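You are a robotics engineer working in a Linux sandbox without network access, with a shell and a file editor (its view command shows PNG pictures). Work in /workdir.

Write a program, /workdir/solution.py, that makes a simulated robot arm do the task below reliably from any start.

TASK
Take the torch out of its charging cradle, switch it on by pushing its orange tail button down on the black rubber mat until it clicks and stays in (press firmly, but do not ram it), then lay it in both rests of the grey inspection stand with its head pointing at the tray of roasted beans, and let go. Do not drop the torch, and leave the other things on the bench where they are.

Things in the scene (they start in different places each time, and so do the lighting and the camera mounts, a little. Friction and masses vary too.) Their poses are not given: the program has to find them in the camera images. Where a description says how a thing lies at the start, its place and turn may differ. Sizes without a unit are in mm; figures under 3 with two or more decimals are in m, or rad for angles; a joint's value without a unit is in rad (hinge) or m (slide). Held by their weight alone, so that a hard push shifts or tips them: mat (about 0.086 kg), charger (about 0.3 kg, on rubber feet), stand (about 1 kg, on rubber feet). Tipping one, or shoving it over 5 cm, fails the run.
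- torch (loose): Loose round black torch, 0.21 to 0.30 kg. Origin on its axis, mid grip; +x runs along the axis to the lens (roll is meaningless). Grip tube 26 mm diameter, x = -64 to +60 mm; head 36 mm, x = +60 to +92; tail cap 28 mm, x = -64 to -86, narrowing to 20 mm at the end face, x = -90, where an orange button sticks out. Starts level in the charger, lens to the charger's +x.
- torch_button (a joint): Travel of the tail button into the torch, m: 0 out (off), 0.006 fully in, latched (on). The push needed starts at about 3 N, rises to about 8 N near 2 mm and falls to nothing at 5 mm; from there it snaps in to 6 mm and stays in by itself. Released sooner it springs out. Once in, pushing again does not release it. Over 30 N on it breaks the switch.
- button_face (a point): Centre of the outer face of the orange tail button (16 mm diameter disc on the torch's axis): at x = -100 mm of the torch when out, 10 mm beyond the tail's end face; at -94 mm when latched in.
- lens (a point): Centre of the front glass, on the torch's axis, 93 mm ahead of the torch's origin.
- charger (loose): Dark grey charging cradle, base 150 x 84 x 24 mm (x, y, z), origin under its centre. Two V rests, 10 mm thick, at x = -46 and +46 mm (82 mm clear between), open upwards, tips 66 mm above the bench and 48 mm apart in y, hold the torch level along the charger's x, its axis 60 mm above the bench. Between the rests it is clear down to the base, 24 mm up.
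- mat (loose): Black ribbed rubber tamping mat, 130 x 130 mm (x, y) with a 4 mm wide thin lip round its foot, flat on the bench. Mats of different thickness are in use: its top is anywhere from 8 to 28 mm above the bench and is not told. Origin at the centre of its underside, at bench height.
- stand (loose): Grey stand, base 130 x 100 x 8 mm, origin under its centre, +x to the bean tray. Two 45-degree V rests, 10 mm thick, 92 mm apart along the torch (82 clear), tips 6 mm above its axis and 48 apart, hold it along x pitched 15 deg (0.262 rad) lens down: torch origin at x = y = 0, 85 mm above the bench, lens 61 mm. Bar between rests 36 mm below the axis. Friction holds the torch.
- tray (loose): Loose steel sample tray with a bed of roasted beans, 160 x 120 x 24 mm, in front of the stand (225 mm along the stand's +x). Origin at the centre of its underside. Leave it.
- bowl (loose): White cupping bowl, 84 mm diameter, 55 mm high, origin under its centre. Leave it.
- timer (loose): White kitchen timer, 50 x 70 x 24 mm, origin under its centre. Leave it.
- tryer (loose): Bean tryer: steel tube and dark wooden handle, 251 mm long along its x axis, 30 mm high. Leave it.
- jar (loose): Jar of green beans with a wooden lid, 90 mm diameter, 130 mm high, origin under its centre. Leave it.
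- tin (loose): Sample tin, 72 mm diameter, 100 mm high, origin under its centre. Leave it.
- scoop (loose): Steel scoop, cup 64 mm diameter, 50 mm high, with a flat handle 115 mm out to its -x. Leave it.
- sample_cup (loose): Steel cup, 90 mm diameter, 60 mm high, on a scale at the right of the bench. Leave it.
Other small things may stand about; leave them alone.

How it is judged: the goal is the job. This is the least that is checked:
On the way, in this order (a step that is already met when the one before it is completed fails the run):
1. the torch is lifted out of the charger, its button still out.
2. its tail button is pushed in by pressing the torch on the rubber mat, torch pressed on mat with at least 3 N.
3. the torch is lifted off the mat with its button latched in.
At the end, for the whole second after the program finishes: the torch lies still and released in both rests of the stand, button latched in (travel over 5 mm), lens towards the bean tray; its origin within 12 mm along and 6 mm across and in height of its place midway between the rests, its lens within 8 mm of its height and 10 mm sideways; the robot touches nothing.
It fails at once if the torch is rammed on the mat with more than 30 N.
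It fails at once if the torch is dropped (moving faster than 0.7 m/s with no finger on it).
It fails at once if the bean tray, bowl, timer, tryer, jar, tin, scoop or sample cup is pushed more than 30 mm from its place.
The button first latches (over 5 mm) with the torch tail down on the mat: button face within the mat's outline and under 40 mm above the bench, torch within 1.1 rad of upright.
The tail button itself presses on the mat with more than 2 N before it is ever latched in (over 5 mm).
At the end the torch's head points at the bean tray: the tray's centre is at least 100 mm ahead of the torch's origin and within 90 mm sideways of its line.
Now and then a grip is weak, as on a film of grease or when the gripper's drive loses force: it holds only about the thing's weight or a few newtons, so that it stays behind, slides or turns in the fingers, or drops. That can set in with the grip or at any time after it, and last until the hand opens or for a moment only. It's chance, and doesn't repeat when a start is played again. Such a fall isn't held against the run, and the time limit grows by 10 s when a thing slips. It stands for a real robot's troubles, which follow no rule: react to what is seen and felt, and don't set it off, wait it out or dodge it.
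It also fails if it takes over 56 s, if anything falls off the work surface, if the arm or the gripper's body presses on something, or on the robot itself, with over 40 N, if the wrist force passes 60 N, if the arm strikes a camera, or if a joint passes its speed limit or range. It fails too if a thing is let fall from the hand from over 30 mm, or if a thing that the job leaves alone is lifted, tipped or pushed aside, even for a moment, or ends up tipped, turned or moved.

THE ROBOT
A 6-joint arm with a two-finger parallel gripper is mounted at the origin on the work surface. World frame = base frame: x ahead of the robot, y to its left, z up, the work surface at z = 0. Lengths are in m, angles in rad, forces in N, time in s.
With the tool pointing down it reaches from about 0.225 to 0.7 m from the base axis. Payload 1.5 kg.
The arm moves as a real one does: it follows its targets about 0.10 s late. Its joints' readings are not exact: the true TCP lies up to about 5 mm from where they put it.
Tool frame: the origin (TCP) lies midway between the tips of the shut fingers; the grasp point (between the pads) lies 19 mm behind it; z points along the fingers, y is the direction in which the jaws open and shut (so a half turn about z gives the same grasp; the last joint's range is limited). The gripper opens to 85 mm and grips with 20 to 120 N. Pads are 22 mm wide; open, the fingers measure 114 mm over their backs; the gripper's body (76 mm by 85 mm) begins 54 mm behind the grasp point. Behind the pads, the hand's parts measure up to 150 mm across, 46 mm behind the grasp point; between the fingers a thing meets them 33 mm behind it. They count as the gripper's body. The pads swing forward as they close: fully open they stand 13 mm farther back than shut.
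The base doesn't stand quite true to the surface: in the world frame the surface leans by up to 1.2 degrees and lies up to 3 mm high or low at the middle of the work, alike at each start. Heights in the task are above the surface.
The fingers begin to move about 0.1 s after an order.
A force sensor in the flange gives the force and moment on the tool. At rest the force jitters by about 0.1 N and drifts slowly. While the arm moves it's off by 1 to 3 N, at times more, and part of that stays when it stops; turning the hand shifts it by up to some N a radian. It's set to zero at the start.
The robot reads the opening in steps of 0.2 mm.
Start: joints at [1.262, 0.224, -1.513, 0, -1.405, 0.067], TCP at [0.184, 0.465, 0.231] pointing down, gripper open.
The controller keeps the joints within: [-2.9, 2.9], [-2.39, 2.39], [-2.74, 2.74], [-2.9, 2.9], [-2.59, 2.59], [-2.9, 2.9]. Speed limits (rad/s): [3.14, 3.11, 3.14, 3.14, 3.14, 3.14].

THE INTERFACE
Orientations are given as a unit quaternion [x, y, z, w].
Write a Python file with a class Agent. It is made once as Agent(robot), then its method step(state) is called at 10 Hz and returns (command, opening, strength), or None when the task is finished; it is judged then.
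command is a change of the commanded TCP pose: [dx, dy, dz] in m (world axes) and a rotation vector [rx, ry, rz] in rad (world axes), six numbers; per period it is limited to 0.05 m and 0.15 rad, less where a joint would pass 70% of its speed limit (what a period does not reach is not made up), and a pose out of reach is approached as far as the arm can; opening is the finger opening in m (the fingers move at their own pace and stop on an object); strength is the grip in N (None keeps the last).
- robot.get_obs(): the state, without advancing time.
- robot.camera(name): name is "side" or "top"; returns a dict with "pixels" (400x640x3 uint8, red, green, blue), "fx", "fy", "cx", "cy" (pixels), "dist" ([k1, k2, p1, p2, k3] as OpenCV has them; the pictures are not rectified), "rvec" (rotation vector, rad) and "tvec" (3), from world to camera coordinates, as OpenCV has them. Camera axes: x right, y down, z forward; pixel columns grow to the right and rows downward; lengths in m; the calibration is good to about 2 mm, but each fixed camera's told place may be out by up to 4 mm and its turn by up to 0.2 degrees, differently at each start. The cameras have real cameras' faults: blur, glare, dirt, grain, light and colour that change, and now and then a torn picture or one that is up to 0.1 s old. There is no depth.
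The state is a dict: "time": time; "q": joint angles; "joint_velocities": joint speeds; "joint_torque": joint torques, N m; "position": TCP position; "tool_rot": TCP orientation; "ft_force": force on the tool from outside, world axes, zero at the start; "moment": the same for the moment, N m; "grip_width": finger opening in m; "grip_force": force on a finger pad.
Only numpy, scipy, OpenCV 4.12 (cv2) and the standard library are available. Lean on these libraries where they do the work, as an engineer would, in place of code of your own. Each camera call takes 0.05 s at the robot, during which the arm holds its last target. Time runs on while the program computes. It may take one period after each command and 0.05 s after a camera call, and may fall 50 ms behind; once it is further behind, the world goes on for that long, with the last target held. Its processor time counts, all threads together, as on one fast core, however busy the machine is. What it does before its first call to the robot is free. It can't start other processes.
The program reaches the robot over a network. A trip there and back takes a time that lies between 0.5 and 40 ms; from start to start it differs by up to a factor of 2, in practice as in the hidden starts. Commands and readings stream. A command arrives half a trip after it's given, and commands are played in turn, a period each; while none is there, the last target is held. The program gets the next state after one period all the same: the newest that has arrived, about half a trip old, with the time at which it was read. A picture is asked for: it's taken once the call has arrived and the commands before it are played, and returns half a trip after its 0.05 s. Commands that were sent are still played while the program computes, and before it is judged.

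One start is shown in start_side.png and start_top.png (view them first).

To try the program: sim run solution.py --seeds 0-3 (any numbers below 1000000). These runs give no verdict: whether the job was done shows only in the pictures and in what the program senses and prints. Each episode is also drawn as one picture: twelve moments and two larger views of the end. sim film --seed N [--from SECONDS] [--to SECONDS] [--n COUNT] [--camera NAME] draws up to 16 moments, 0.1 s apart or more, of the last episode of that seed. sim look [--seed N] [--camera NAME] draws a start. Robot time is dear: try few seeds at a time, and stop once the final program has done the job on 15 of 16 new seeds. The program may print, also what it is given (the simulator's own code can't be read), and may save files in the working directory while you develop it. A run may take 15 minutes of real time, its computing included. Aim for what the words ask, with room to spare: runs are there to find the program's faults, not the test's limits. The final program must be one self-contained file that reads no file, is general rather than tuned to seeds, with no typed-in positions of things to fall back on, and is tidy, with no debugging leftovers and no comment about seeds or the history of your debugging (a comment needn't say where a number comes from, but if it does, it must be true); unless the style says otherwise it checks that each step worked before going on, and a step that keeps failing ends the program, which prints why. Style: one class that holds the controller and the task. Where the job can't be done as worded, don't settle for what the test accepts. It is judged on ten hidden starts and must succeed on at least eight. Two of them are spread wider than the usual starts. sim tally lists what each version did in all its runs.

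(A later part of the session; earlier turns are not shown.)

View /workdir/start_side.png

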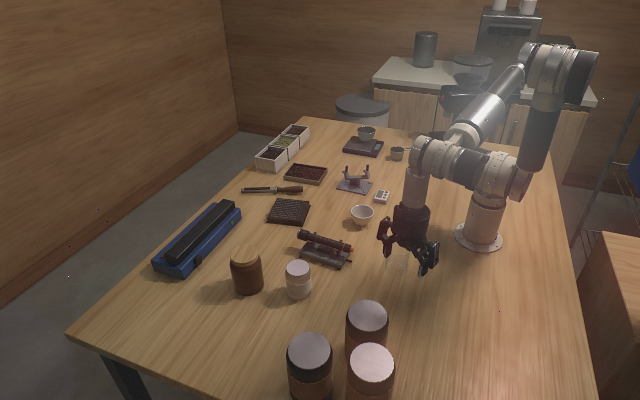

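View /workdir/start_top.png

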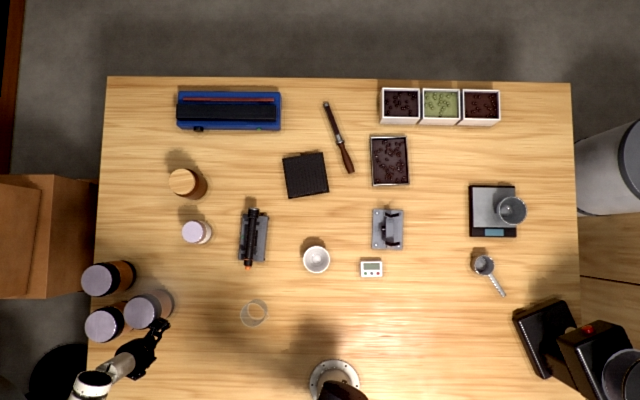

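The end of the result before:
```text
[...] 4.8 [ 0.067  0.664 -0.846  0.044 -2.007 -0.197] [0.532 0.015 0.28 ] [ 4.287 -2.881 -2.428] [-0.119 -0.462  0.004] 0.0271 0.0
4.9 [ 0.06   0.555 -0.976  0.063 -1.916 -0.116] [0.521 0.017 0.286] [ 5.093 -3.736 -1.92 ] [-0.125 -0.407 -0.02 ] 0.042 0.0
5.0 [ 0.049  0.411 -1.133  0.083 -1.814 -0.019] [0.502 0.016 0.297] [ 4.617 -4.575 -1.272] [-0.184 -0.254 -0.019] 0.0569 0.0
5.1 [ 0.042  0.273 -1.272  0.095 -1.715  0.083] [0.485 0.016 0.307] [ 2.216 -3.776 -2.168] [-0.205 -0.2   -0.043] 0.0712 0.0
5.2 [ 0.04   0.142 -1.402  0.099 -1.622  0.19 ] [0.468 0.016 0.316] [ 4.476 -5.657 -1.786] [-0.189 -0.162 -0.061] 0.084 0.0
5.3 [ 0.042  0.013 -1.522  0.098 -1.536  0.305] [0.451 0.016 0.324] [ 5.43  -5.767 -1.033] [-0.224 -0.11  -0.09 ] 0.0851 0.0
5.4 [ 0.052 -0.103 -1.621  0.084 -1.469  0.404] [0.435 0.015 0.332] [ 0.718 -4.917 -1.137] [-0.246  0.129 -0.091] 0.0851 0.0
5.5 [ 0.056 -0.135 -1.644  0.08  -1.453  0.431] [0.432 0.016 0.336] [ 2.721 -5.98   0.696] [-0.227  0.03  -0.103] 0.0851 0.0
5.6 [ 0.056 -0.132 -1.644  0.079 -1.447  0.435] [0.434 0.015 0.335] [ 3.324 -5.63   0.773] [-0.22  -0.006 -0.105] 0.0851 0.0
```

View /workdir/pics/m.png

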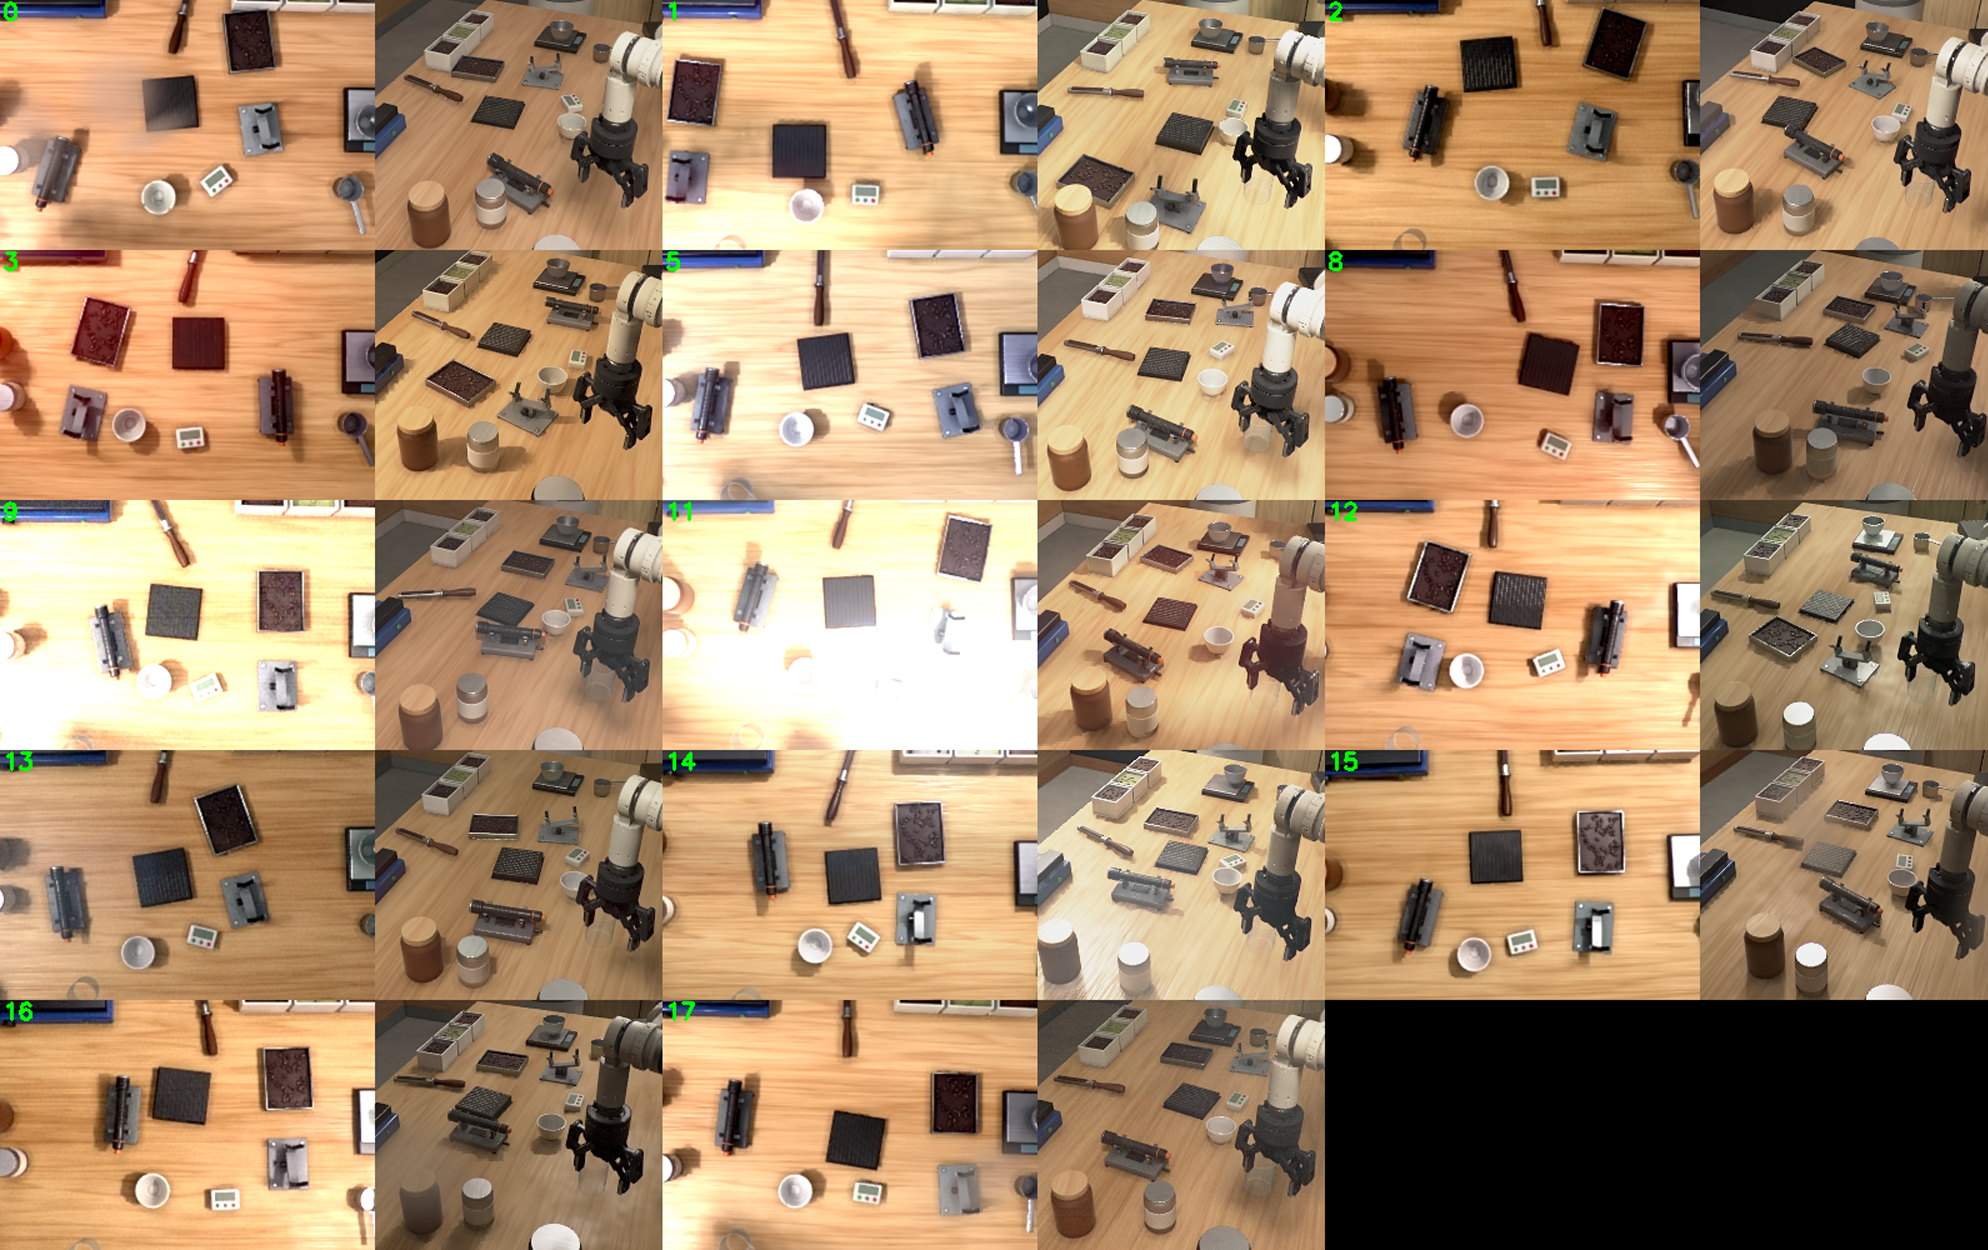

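```bash
cd /workdir; cat > kin.py <<'E'
import pickle,numpy as np,itertools
from scipy.spatial.transform import Rotation as Ro
from scipy.optimize import least_squares
np.set_printoptions(precision=4,suppress=True,linewidth=200)
D=pickle.load(open('data/kin.pkl','rb'))
Q=np.array([s['q'] for s,c in D]);P=np.array([s['position'] for s,c in D]);R=Ro.from_quat([s['tool_rot'] for s,c in D])
ax=np.eye(3)[[2,1,1,2,1,2]]
def rots(sg):
    r=Ro.identity(len(Q));o=[]
    for i in range(6):
        r=r*Ro.from_rotvec(Q[:,i:i+1]*ax[i]*sg[i]);o.append(r)
    return o
res=[]
for sg in itertools.product([1,-1],repeat=6):
    e=rots(sg)[-1].inv()*R; res.append(((e*e.mean().inv()).magnitude().mean(),sg,e.mean().as_rotvec()))
res.sort(key=lambda x:x[0]);print(res[:2])
o=[r.as_matrix() for r in rots(res[0][1])]
for name,cols in [('all',[(0,0),(0,1),(0,2),(1,0),(1,2),(2,0),(2,2),(3,0),(3,1),(4,0),(4,2),(5,0),(5,1)]),('few',[(0,2),(1,2),(2,2),(4,2)])]:
    A=np.stack([o[i][:,:,j].ravel() for i,j in cols],1)
    x=np.linalg.lstsq(A,P.ravel(),rcond=None)[0];print(list(zip(cols,x.round(4))),np.abs(A@x-P.ravel()).max())
p=P[0].copy()
for i,(s,c) in enumerate(D):
    if i in(8,24,34,46,56):print(P[i]-p)
    p+=c[:3]
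E
python3 kin.py
```

```text
[(np.float64(4.759472339650393e-16), (1, 1, -1, 1, -1, 1), array([-0.    , -0.    ,  3.1416])), (np.float64(0.10535513311813349), (1, -1, 1, -1, -1, -1), array([-3.1383,  0.0132, -0.0468]))]
[((0, 0), np.float64(0.0)), ((0, 1), np.float64(0.0126)), ((0, 2), np.float64(0.2616)), ((1, 0), np.float64(-0.0)), ((1, 2), np.float64(0.3574)), ((2, 0), np.float64(0.0)), ((2, 2), np.float64(0.4254)), ((3, 0), np.float64(-0.0)), ((3, 1), np.float64(-0.0459)), ((4, 0), np.float64(-0.0)), ((4, 2), np.float64(0.3084)), ((5, 0), np.float64(-0.0)), ((5, 1), np.float64(-0.0))] 5.551115123125783e-16
[((0, 2), np.float64(0.2274)), ((1, 2), np.float64(0.2973)), ((2, 2), np.float64(0.4336)), ((4, 2), np.float64(0.2192))] 0.03330731726145725
[-0.0004  0.001   0.0005]
[-0.0006 -0.0004  0.0015]
[0.0003 0.0006 0.003 ]
[-0.0004 -0.0006 -0.0038]
[0.0002 0.0005 0.0046]
```

```bash
cd /workdir; python3 -c "
import cv2,numpy as np,pickle
def g(s,c,x,y,w=36):
    d=pickle.load(open(f'data/s{s}.pkl','rb'))
    t=np.mean([k[1][c]['pixels'] for k in d],0).astype(np.uint8)[y-w:y+w,x-w:x+w,::-1]
    return cv2.resize(t,(500,500),interpolation=cv2.INTER_LANCZOS4)
cv2.imwrite('pics/m.png',np.vstack([np.hstack([g(1,'side',331,283,30),g(3,'side',342,250,30),g(12,'side',329,250,30)]),np.hstack([g(2,'top',403,215,30),g(15,'top',405,252,30),g(12,'top',266,240,30)]),np.hstack([g(2,'top',272,207),g(13,'side',325,255),g(15,'side',340,243)])]))"
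```

View /workdir/pics/m.png

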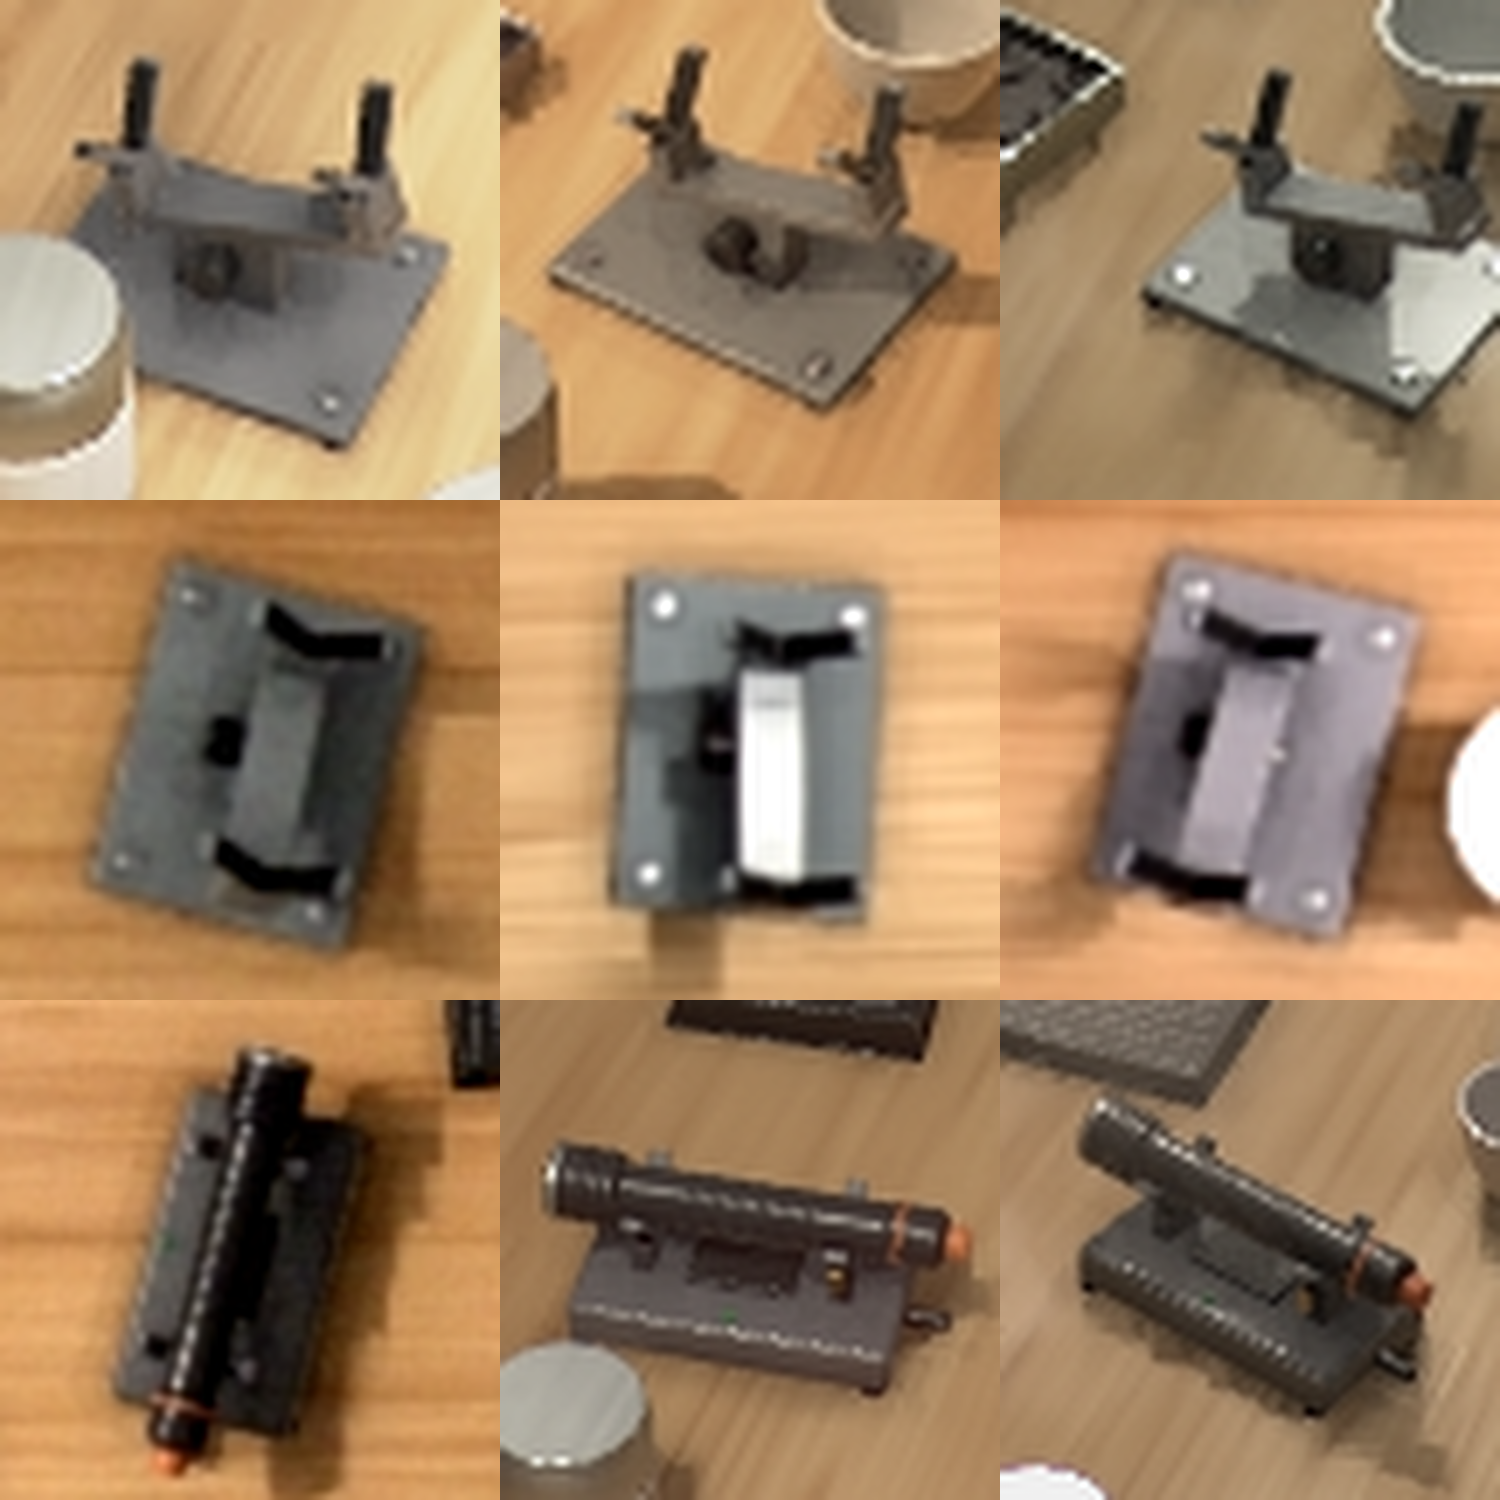

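```bash
cd /workdir; cat > vis.py <<'E'
import numpy as np, cv2
from scipy.optimize import differential_evolution
from scipy.spatial.transform import Rotation
cv2.setNumThreads(1)
DARK, GREY, ORANGE = (1.0, 0.5), (0.3, 1.2), (-0.7, -1.0)
STAND_PITCH=0.262
def rot(yaw, pitch=0.0):
    return Rotation.from_euler('ZY', np.stack(np.broadcast_arrays(yaw, pitch), -1)).as_matrix()

def make_view(frames):
    c=frames[0]
    K=np.array([[c['fx'],0,c['cx']],[0,c['fy'],c['cy']],[0,0,1]])
    img=np.median([f['pixels'] for f in frames],0).astype(np.float32)
    m=cv2.initUndistortRectifyMap(K,np.asarray(c['dist']),None,K,img.shape[1::-1],cv2.CV_32FC1)
    img=np.clip(cv2.remap(img,*m,cv2.INTER_CUBIC),0,255)
    r,g,b=cv2.split(np.log(img+40))
    f=cv2.merge([0.6*r+0.4*g,r-b])
    R=cv2.Rodrigues(np.asarray(c['rvec']))[0]
    return dict(P=K@np.c_[R,c['tvec']],eye=-R.T@c['tvec'],shift=np.zeros(2),rgb=img,
        fine=cv2.GaussianBlur(f,(0,0),0.5),coarse=cv2.GaussianBlur(f,(0,0),1.4))
def project(v,p):
    h=p@v['P'][:,:3].T+v['P'][:,3]
    return h[...,:2]/h[...,2:]+v['shift']
def sample(img,uv):
    m=np.ascontiguousarray(uv,np.float32).reshape(len(uv),-1,2)
    return cv2.remap(img,m,None,cv2.INTER_LINEAR,borderMode=cv2.BORDER_REPLICATE).reshape(*uv.shape[:-1],-1)

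def box_edges(eye,lx,ly,low,high,kind,n=3):
    c=np.array([[1,-1],[1,1],[-1,1],[-1,-1],[1,-1]])*[lx/2,ly/2]
    facing=np.stack([eye[:,0]>lx/2,eye[:,1]>ly/2,eye[:,0]<-lx/2,eye[:,1]<-ly/2],1)
    pts=np.linspace(c[:-1],c[1:],n+1,axis=1)
    e=np.empty((len(eye),4,n,2,3))
    e[...,:2]=np.stack([pts[:,:-1],pts[:,1:]],2)
    e[...,2]=np.where(facing,low,np.reshape(high,(-1,1)))[:,:,None,None]
    return e.reshape(len(eye),-1,2,3),np.tile(kind,(4*n,1))
def torch_edges(eye,skip=0.):
    S=[(-86,-66,14),(-62,-35,13),(-35,0,13),(0,30,13),(30,58,13),(62,77,18),(77,92,18)]
    E=[];W=[]
    for a,b,r in S:
        E+=[[(a,-r,0),(b,-r,0)],[(b,r,0),(a,r,0)]];W+=[DARK]*2
    def arc(x,r,fw,kind,side):
        for a,b in((-.85,0),(0,.85))[::fw]:
            e=[(x,r*np.sin(t),side*r*np.cos(t)) for t in (a,b)[::fw]]
            E.append(e);W.append(kind)
    arc(92,18,1,DARK,2)
    arc(-89,11,-1,DARK,1)
    arc(RING+2.5,14,1,ORANGE,1);arc(RING-2.5,14,-1,ORANGE,1)
    E=np.array(E)*1e-3
    # the outer rim
    e=np.repeat(E[None],len(eye),0)
    e[:,14:16,:,2]*=0.5*np.where(eye[:,0]>0.09,-1,1)[:,None,None]
    up=eye[:,1:]/np.linalg.norm(eye[:,1:],axis=1,keepdims=True)
    sy,cz=up[:,0,None,None],up[:,1,None,None]
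    y,z=e[...,1].copy(),e[...,2].copy()
    e[...,1]=y*cz+z*sy;e[...,2]=z*cz-y*sy
    return e,np.array(W)
RING=-66
def liners(eye):
    E=[]
    for x in(-46,46):
        for (y0,z0),(y1,z1) in(((-23,4.6),(-2,-16.4)),((2,-16.4),(23,4.6))):
            E+=[[(x+5,y0,z0),(x+5,y1,z1)],[(x-5,y1,z1),(x-5,y0,z0)]]
    E=np.array(E)*1e-3@rot(0.,STAND_PITCH).T+[0,0,.085]
    return np.repeat(E[None],len(eye),0),np.tile((1.0,0),(8,1))
def model(name,eye,top=0.018):
    if name=='mat': parts=[box_edges(eye,.134,.134,0.001,top,DARK)]
    if name=='tray': parts=[box_edges(eye,.160,.120,0,.024,DARK)]
    if name=='stand': parts=[box_edges(eye,.130,.100,0.002,.008,GREY),liners(eye)]
    if name=='plate': parts=[box_edges(eye,.130,.100,0.002,.008,GREY)]
    if name=='liners': parts=[liners(eye)]
    if name=='base': parts=[box_edges(eye,.150,.084,0.002,.024,DARK)]
    if name=='torch': parts=[torch_edges(eye)]
    if name=='charger':
        e,w=torch_edges(eye-[0,0,.06]);parts=[box_edges(eye,.150,.084,0.002,.024,DARK),(e+[0,0,.06],w)]
    return np.concatenate([p[0] for p in parts],1),np.concatenate([p[1] for p in parts])
def pix(v,name,R,t,**k):
    eye=np.einsum('mji,mj->mi',R,v['eye']-t)
    e,w=model(name,eye,**k)
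    p=e.reshape(len(t),-1,3)@R.transpose(0,2,1)+t[:,None]
    return project(v,p).reshape(len(t),-1,2,2).astype(np.float32),w
def score(v,name,R,t,coarse=False,shift=0,**k):
    uv,w=pix(v,name,R,t,**k)
    uv=uv+np.float32(shift)
    d=uv[:,:,1]-uv[:,:,0]
    n=d[...,::-1]*np.float32([-1,1])
    n*=(2.0 if coarse else 0.8)/(np.linalg.norm(n,axis=-1,keepdims=True)+1e-6)
    img=v['coarse' if coarse else 'fine']
    fs=(.3,.7) if coarse else (.125,.375,.625,.875)
    c=sum(sample(img,uv[:,:,0]+f*d+n)-sample(img,uv[:,:,0]+f*d-n) for f in fs)/len(fs)
    e=(c*w).sum(-1)
    return (e/np.sqrt(np.abs(e)+0.05)).mean(1)
def maximise(f,centre,span,iters=25,pop=10):
    centre=np.asarray(centre,float)
    r=differential_evolution(lambda x:-f(x.T),list(zip(centre-span,centre+span)),popsize=pop,maxiter=iters,tol=0,x0=centre,polish=False,vectorized=True,updating='deferred',seed=0)
    return r.x,-r.fun
def spots(views,step=.01):
    xs,ys=np.arange(.2,.85,step),np.arange(-.55,.55,step)
    g=np.stack(np.meshgrid(xs,ys,[.015],indexing='ij'),-1)[:,:,0]
    m=0
    for v in views:
        f=sample(v['coarse'],project(v,g)).sum(-1)
        m=m+cv2.GaussianBlur(f,(0,0),2)-cv2.GaussianBlur(f,(0,0),8)
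    return g[m<np.percentile(m,15)]*[1,1,0]
def candidates(views,name,pts,turn,count=4):
    yaws=np.arange(-turn/2,turn/2,np.pi/18)
    S=np.array([sum(score(v,name,np.broadcast_to(rot(y),(len(pts),3,3)),pts,True) for v in views) for y in yaws])
    out=[]
    for _ in range(count):
        i,j=np.unravel_index(S.argmax(),S.shape)
        out.append((np.r_[pts[j],yaws[i]],S[i,j]))
        S[np.ix_(np.cos(yaws-yaws[i])>0,np.linalg.norm(pts-pts[j],axis=1)<.06)]=-9
    return out
def loose(views,name,p):
    def f(x):
        R=rot(x[:,2]);t=np.c_[x[:,:2],np.zeros(len(x))]
        k=dict(top=x[:,5]) if name=='mat' else {}
        return score(views[0],name,R,t,**k)+score(views[1],name,R,t,shift=x[:,None,None,3:5],**k)
    n=6 if name=='mat' else 5
    return maximise(f,[p[0],p[1],p[3],0,0,.018][:n],np.array([.012,.012,.15,3,3,.01][:n]))
E
cat > tv.py <<'E'
import pickle,time,sys
from vis import *
np.set_printoptions(precision=3,suppress=True,linewidth=200)
ims=[];ALL={}
for s in [0,1,2,3,5,8,9,11,12,13,14,15,16,17]:
    d=pickle.load(open(f'data/s{s}.pkl','rb'))
    t0=time.time()
    V=[make_view([k[1][c] for k in d[:3]]) for c in('top','side')]
    pts=spots(V);print('seed',s);B={}
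    for name,turn in(('charger',2*np.pi),('stand',2*np.pi),('tray',np.pi),('mat',np.pi/2)):
        t1=time.time();C=candidates(V,name,pts,turn,3);t2=time.time()
        F=[loose(V,name,p) for p,_ in C]
        b=max(F,key=lambda x:x[1]);B[name]=b[0]
        print('  ',name,b[0],np.array([c[1] for c in C]),np.array([f[1] for f in F]),round(t2-t1,2),round(time.time()-t2,2))
    ALL[s]=B
    a,b=B['stand'],B['tray'];print('   rel',rot(a[2]).T@np.r_[b[:2]-a[:2],0],b[2]-a[2])
    row=[]
    for i,v in enumerate(V):
        im=cv2.resize(v['rgb'].astype(np.uint8)[...,::-1],None,fx=4,fy=4,interpolation=cv2.INTER_CUBIC)
        for name in('charger','stand','mat'):
            x=B[name];t=np.array([[x[0],x[1],0]])
            uv,_=pix(v,name,rot(x[2:3]),t,**(dict(top=x[5]) if name=='mat' else {}))
            uv=(uv[0]+i*x[3:5]+.5)*4-.5
            cv2.polylines(im,(uv*16).astype(np.int32),False,(0,255,0),1,cv2.LINE_AA,4)
            c=uv.reshape(-1,2).mean(0);row.append(cv2.getRectSubPix(im,(300,280),tuple(map(float,c))))
    ims.append(np.hstack(row))
pickle.dump(ALL,open('data/fits.pkl','wb'))
cv2.imwrite('pics/m.png',np.vstack(ims[:7]));cv2.imwrite('pics/m2.png',np.vstack(ims[7:]))
E
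OMP_NUM_THREADS=1 python3 tv.py
```

View /workdir/pics/m2.png

```text
seed 0
   charger [ 0.41   0.301 -0.307 -1.398  1.015] [0.841 0.786 0.608] [0.699 0.583 0.553] 1.01 0.26
   stand [ 0.532 -0.217  0.133 -0.199  1.673] [0.963 0.936 0.644] [1.083 0.833 0.545] 0.58 0.17
   tray [ 0.759 -0.182  0.128 -0.428  1.73 ] [1.436 1.04  1.038] [1.244 0.987 0.815] 0.17 0.13
   mat [0.596 0.018 0.103 0.046 1.091 0.01 ] [1.433 1.088 0.825] [1.409 0.856 0.868] 0.08 0.14
   rel [0.229 0.005 0.   ] -0.005338746965204505
seed 1
   charger [ 0.563 -0.208  0.265  0.263 -0.041] [0.893 0.848 0.651] [0.918 0.731 0.481] 0.99 0.23
   stand [ 0.404  0.374 -0.042  0.377 -2.98 ] [0.835 0.803 0.625] [1.052 0.703 0.472] 0.56 0.19
   tray [ 0.627  0.36  -0.098  1.7   -1.008] [1.259 1.231 1.162] [1.18  1.084 0.902] 0.17 0.15
   mat [ 0.476  0.091  0.014  0.47  -0.688  0.021] [1.571 1.066 0.949] [1.534 1.013 0.903] 0.08 0.14
   rel [ 0.224 -0.005  0.   ] -0.05613417431688042
seed 2
   charger [ 0.533  0.225 -0.255  0.203 -2.087] [0.925 0.88  0.632] [0.893 0.632 0.549] 1.05 0.26
   stand [ 0.513 -0.202 -0.262  0.429 -0.123] [1.081 1.008 0.695] [1.083 0.854 0.621] 0.58 0.19
   tray [ 0.734 -0.266 -0.328 -1.687  1.189] [1.617 1.226 1.192] [1.342 0.985 0.936] 0.17 0.15
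   mat [ 0.688  0.063  0.086 -0.417 -0.635  0.016] [1.757 1.265 0.946] [1.642 1.136 1.003] 0.08 0.16
   rel [ 0.23  -0.004  0.   ] -0.0668197700414726
seed 3
   charger [ 0.44  -0.265  0.048 -0.866  0.62 ] [0.916 0.8   0.583] [0.896 0.685 0.428] 1.0 0.22
   stand [ 0.412  0.242 -0.205 -0.821 -1.772] [0.899 0.838 0.594] [0.951 0.7   0.468] 0.56 0.25
   tray [ 0.626  0.196 -0.263 -2.61  -0.171] [1.303 1.192 1.128] [1.13  0.995 0.788] 0.16 0.14
   mat [ 0.601 -0.059  0.007 -0.904  0.064  0.018] [1.543 1.116 1.091] [1.453 1.013 0.891] 0.08 0.16
   rel [ 0.219 -0.002  0.   ] -0.057629777251681474
seed 5
   charger [ 0.456  0.33  -0.153  0.098 -2.888] [0.92  0.844 0.616] [0.834 0.627 0.474] 1.19 0.32
   stand [ 0.438 -0.316  0.206 -1.02   0.911] [0.945 0.789 0.64 ] [0.939 0.717 0.521] 0.71 0.24
   tray [ 0.656 -0.263  0.157 -1.545  0.568] [1.548 1.253 1.151] [1.296 1.081 0.849] 0.22 0.19
   mat [ 0.568  0.026  0.131 -0.589 -0.381  0.013] [1.664 1.154 1.004] [1.624 0.891 0.965] 0.11 0.21
   rel [0.225 0.007 0.   ] -0.048658306987263505
seed 8
   charger [ 0.429  0.274  0.17   0.307 -2.9  ] [0.895 0.833 0.587] [0.921 0.768 0.505] 1.03 0.24
   stand [ 0.432 -0.294 -0.076  0.47  -0.144] [0.914 0.875 0.62 ] [0.984 0.747 0.507] 0.59 0.19
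   tray [ 0.658 -0.303 -0.056  2.216  0.591] [1.379 1.184 1.146] [1.296 0.852 1.078] 0.17 0.13
   mat [ 0.57  -0.119 -0.21   0.622 -0.438  0.019] [1.648 1.115 0.95 ] [1.504 1.107 0.862] 0.08 0.14
   rel [0.226 0.008 0.   ] 0.019308377024160432
seed 9
   charger [0.505 0.185 0.231 0.219 0.942] [0.555 0.525 0.52 ] [0.757 0.58  0.448] 1.08 0.25
   stand [ 0.403 -0.246 -0.012  0.038  2.081] [0.772 0.75  0.584] [0.69  0.898 0.52 ] 0.62 0.19
   tray [ 0.619 -0.247  0.027 -0.397  2.567] [1.2   0.816 0.783] [1.098 0.903 0.784] 0.17 0.15
   mat [ 0.589  0.023 -0.091  0.313  1.854  0.009] [1.176 0.911 0.782] [1.397 0.73  0.859] 0.08 0.15
   rel [0.216 0.002 0.   ] 0.039082872497577255
seed 11
   charger [ 0.584  0.242 -0.276 -2.641 -2.648] [0.739 0.682 0.51 ] [0.717 0.53  0.419] 1.07 0.26
   stand [ 0.577  0.007 -3.096 -2.561  0.371] [0.411 0.394 0.385] [0.353 0.329 0.323] 0.58 0.22
   tray [ 0.72  -0.308 -0.21  -0.596  0.837] [1.134 0.868 0.814] [1.05  0.802 0.736] 0.21 0.15
   mat [ 0.577 -0.007  0.044 -2.404 -0.787  0.008] [1.11  0.962 0.597] [1.193 0.9   0.46 ] 0.09 0.16
   rel [-0.128  0.321  0.   ] 2.8865522536329915
seed 12
   charger [ 0.495 -0.253 -0.198 -0.827 -0.344] [1.017 0.97  0.57 ] [0.914 0.709 0.508] 1.04 0.24
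   stand [ 0.429  0.223 -0.219 -0.298 -2.743] [1.011 0.734 0.633] [1.032 0.708 0.502] 0.56 0.19
   tray [ 0.644  0.175 -0.294 -2.367 -0.595] [1.303 1.101 1.069] [1.224 0.881 0.894] 0.18 0.15
   mat [ 0.592 -0.024 -0.112 -0.445 -1.146  0.01 ] [1.524 1.013 0.994] [1.418 0.778 1.143] 0.08 0.16
   rel [ 0.22  -0.001  0.   ] -0.07477725877908104
seed 13
   charger [ 0.459  0.307  0.158  2.15  -2.522] [0.813 0.771 0.566] [0.729 0.603 0.412] 1.03 0.25
   stand [ 0.46  -0.162  0.202  1.181  0.087] [1.051 0.826 0.621] [1.016 0.724 0.546] 0.58 0.23
   tray [ 0.665 -0.112  0.318  0.897  0.911] [1.384 1.097 1.077] [1.242 0.752 0.822] 0.19 0.12
   mat [ 0.522  0.052  0.159  2.289 -0.304  0.02 ] [1.552 1.038 0.88 ] [1.484 0.834 0.93 ] 0.08 0.16
   rel [0.211 0.008 0.   ] 0.11599103503838937
seed 14
   charger [ 0.588  0.199  0.107 -0.64  -2.167] [0.877 0.784 0.665] [0.957 0.7   0.453] 1.0 0.26
   stand [ 0.442 -0.176 -0.046 -0.626 -0.626] [0.899 0.777 0.618] [0.974 0.741 0.508] 0.61 0.2
   tray [ 0.668 -0.18   0.056  0.876  0.297] [1.261 1.038 1.032] [1.115 0.863 0.865] 0.2 0.16
   mat [ 0.552 -0.012  0.082 -0.487 -0.889  0.012] [1.557 1.024 0.965] [1.435 0.948 0.854] 0.09 0.17
   rel [0.226 0.006 0.   ] 0.10253197153835752
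seed 15
   charger [ 0.45   0.217 -0.276  0.441 -1.354] [1.018 0.928 0.671] [0.97  0.713 0.506] 1.07 0.24
   stand [ 0.408 -0.232 -0.092  0.406  0.062] [1.065 0.84  0.573] [1.041 0.801 0.418] 0.6 0.18
   tray [ 0.625 -0.252 -0.009 -0.25   0.982] [1.219 1.002 0.919] [1.186 0.86  0.614] 0.18 0.14
   mat [0.598 0.017 0.017 0.341 0.174 0.015] [1.302 1.03  0.99 ] [1.293 0.938 0.866] 0.09 0.16
   rel [ 0.217 -0.     0.   ] 0.08299023235743941
seed 16
   charger [ 0.571  0.16  -0.069 -1.617 -1.358] [0.83  0.819 0.607] [0.673 0.856 0.528] 1.1 0.27
   stand [ 0.447 -0.261  0.004 -1.157 -0.374] [0.869 0.71  0.543] [0.974 0.758 0.488] 0.59 0.2
   tray [ 0.662 -0.259  0.038 -1.811  0.55 ] [1.418 1.088 1.068] [1.301 0.813 0.835] 0.17 0.14
   mat [ 0.623  0.009 -0.123 -0.169 -2.96   0.016] [1.185 1.138 0.934] [1.106 1.256 0.811] 0.08 0.15
   rel [0.215 0.002 0.   ] 0.03483940065590568
seed 17
   charger [ 0.543  0.277 -0.077 -0.602 -2.946] [0.944 0.881 0.563] [0.886 0.67  0.39 ] 0.95 0.22
   stand [ 0.375 -0.316  0.055 -0.752 -0.218] [0.656 0.647 0.618] [0.697 0.501 0.49 ] 0.53 0.17
   tray [ 0.603 -0.309 -0.002 -0.451  1.502] [1.518 1.132 1.085] [1.263 0.943 0.833] 0.16 0.13
   mat [ 0.496 -0.042 -0.149 -0.371 -0.791  0.016] [1.613 1.091 0.867] [1.542 0.828 0.791] 0.08 0.14
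   rel [ 0.228 -0.006  0.   ] -0.05705694226870233
```

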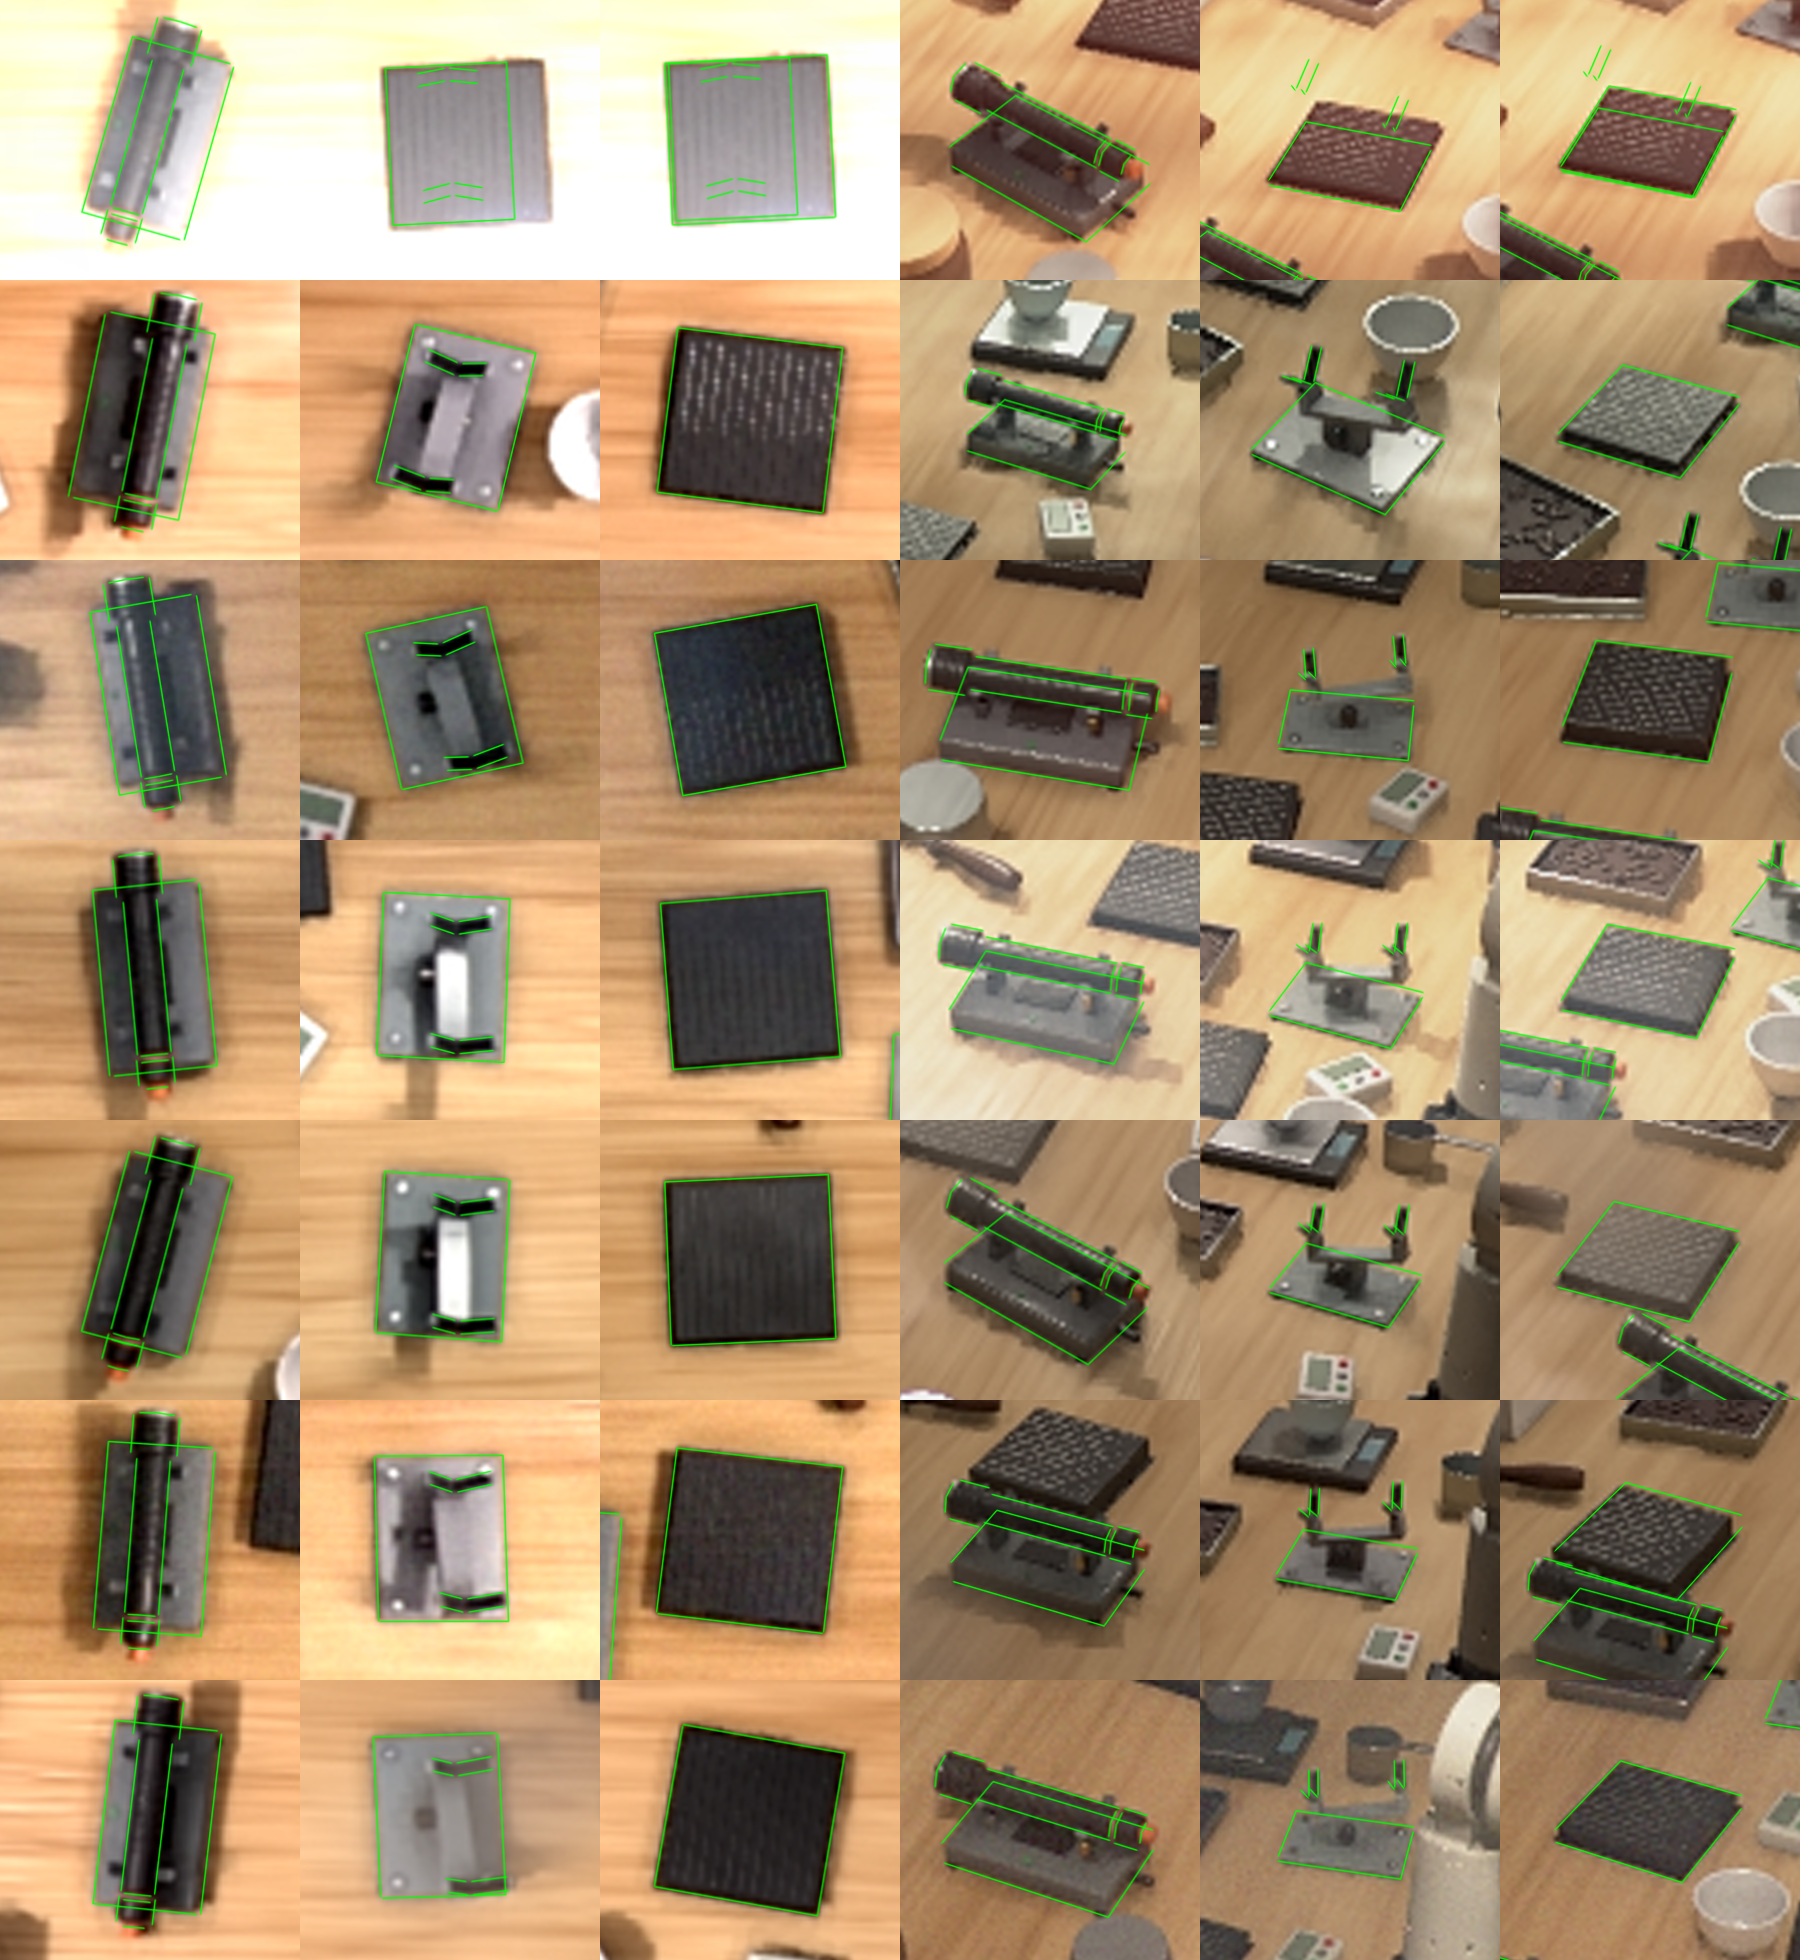

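```bash
cd /workdir; cat > tv2.py <<'E'
import pickle,time,sys,vis
from vis import *
np.set_printoptions(precision=1,suppress=True,linewidth=200)
A=pickle.load(open('data/fits.pkl','rb'));O=[];PR=[]
for s,B in A.items():
    if s==11: continue
    d=pickle.load(open(f'data/s{s}.pkl','rb'))
    V=[make_view([k[1][c] for k in d[:3]]) for c in('top','side')]
    o=[]
    for ob,names in(('charger',('base','torch')),('stand',('plate','liners'))):
        x=B[ob];z=0.02*x[1]
        for i in(0,1):
            r=[]
            for n in names:
                r.append(maximise(lambda p:score(V[i],n,rot(p[:,2]),np.c_[p[:,:2],np.full(len(p),z+.06*(n=='torch'))]),x[:3],np.array([.01,.015,.06]))[0])
            o+=list((rot(x[2]).T@np.r_[(r[1]-r[0])[:2],0])[:2]*1e3)+[np.degrees(r[1][2]-r[0][2])]
            if ob=='charger' and i==0:
                p=np.r_[r[1][:2],z+.06]+np.c_[np.arange(-.11,.11,.002),np.zeros(110),np.full(110,.010)]@rot(r[1][2]).T
                PR.append(sample(V[0]['rgb'],project(V[0],p)[None])[0])
    print(s,np.array(o));O.append(o)
print(np.median(O,0));print(np.std(O,0))
m=np.median(PR,0)
for x,c in zip(range(-110,110,2),m):
    if x<-56 or x>80:print(x,c)
E
OMP_NUM_THREADS=1 python3 tv2.py
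```

```text
0 [-5.4  4.7  4.3 -2.5  3.5  2.6  0.3 -2.4  0.3  2.  -4.1  0.2]
1 [-8.3 -2.4 -0.9 -2.2  6.9 -0.5 -1.1 -0.1  0.2 -0.3 -1.8  0.7]
2 [ -7.4   2.5   3.7  -1.7   3.2  -4.    0.9  -1.3  -0.    4.  -11.9   2.6]
3 [-5.1 -2.7 -0.7  0.4  4.7 -4.8 -2.  -1.3  0.4 -5.6 11.7 -0.8]
5 [-4.7 10.1  2.2  1.9  3.5  3.2 -0.9 -2.9  0.1  0.7 14.9 -2.9]
8 [-9.   1.4  0.1 -7.1 -4.5 -1.1  0.7 -5.2  2.6  2.  -6.4  3.5]
9 [ -0.4   9.6  -1.8   1.1  -1.7   0.3  -0.8  -1.9   0.9   2.2 -10.5  -0.9]
12 [ 0.  -4.3  0.1 -3.2  8.  -3.6 -1.5 -0.2  0.6  1.3 -3.6  0.7]
13 [-7.6  9.1  2.1 -3.6 -6.6  0.9 -1.4 -1.4 -0.9  2.5 -7.  -2.3]
14 [ 2.7 -0.5  1.   5.1 -0.3  2.8 -1.6 -2.9  0.5  2.5 -7.9  0.6]
15 [ -3.3  -1.    0.1   2.9  -3.    1.3  -2.1  -2.3   1.7   4.1 -11.6   2.5]
16 [ -2.4  -0.8  -0.2  -2.6   3.6   2.9  -1.6  -3.1   0.7   2.8 -12.8   2.1]
17 [ 0.2  0.8 -0.1  1.5 -4.1  1.1 -0.2 -2.4 -0.1 -1.8 16.3 -4.4]
[-4.7  0.8  0.1 -1.7  3.2  0.9 -1.1 -2.3  0.4  2.  -6.4  0.6]
[3.6 4.7 1.7 3.1 4.5 2.6 1.  1.3 0.8 2.5 9.9 2.2]
-110 [229.  178.6 130.4]
-108 [229.  178.5 131.2]
-106 [227.7 176.5 134.7]
-104 [226.3 172.6 132.2]
-102 [227.3 170.  127.8]
-100 [226.5 164.5 121.9]
-98 [229.7 152.1 111.7]
-96 [234.8 139.2 101.5]
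-94 [233.3 136.2  88.6]
-92 [236.2 131.1  99.5]
-90 [216.5 124.7  91.4]
-88 [172.4  99.5  66.2]
-86 [115.5  61.4  40.1]
-84 [78.6 38.3 26. ]
-82 [76.4 49.1 39. ]
-80 [71.9 58.1 57.4]
-78 [70.3 64.8 65.6]
-76 [75.9 67.5 68.8]
-74 [78.3 65.4 66.3]
-72 [85.5 66.1 63.8]
-70 [105.5  74.7  64. ]
-68 [124.1  94.8  77.7]
-66 [134.9  99.5  83.2]
-64 [110.1  80.3  67.5]
-62 [74.6 50.9 47. ]
-60 [64.8 47.9 45.7]
-58 [74.3 59.  59.2]
82 [57.6 47.1 48.8]
84 [60.5 51.5 53.6]
86 [59.6 50.5 50.5]
88 [85.7 78.8 72.8]
90 [137.5 126.6 117.6]
92 [172.1 158.  141.2]
94 [180.7 158.2 131.9]
96 [186.6 157.7 124.6]
98 [208.8 164.7 127.8]
100 [226.4 176.  131.3]
102 [233.4 174.6 129.7]
104 [232.5 176.3 130.9]
106 [228.7 172.8 127.2]
108 [227.1 168.6 129.5]
```

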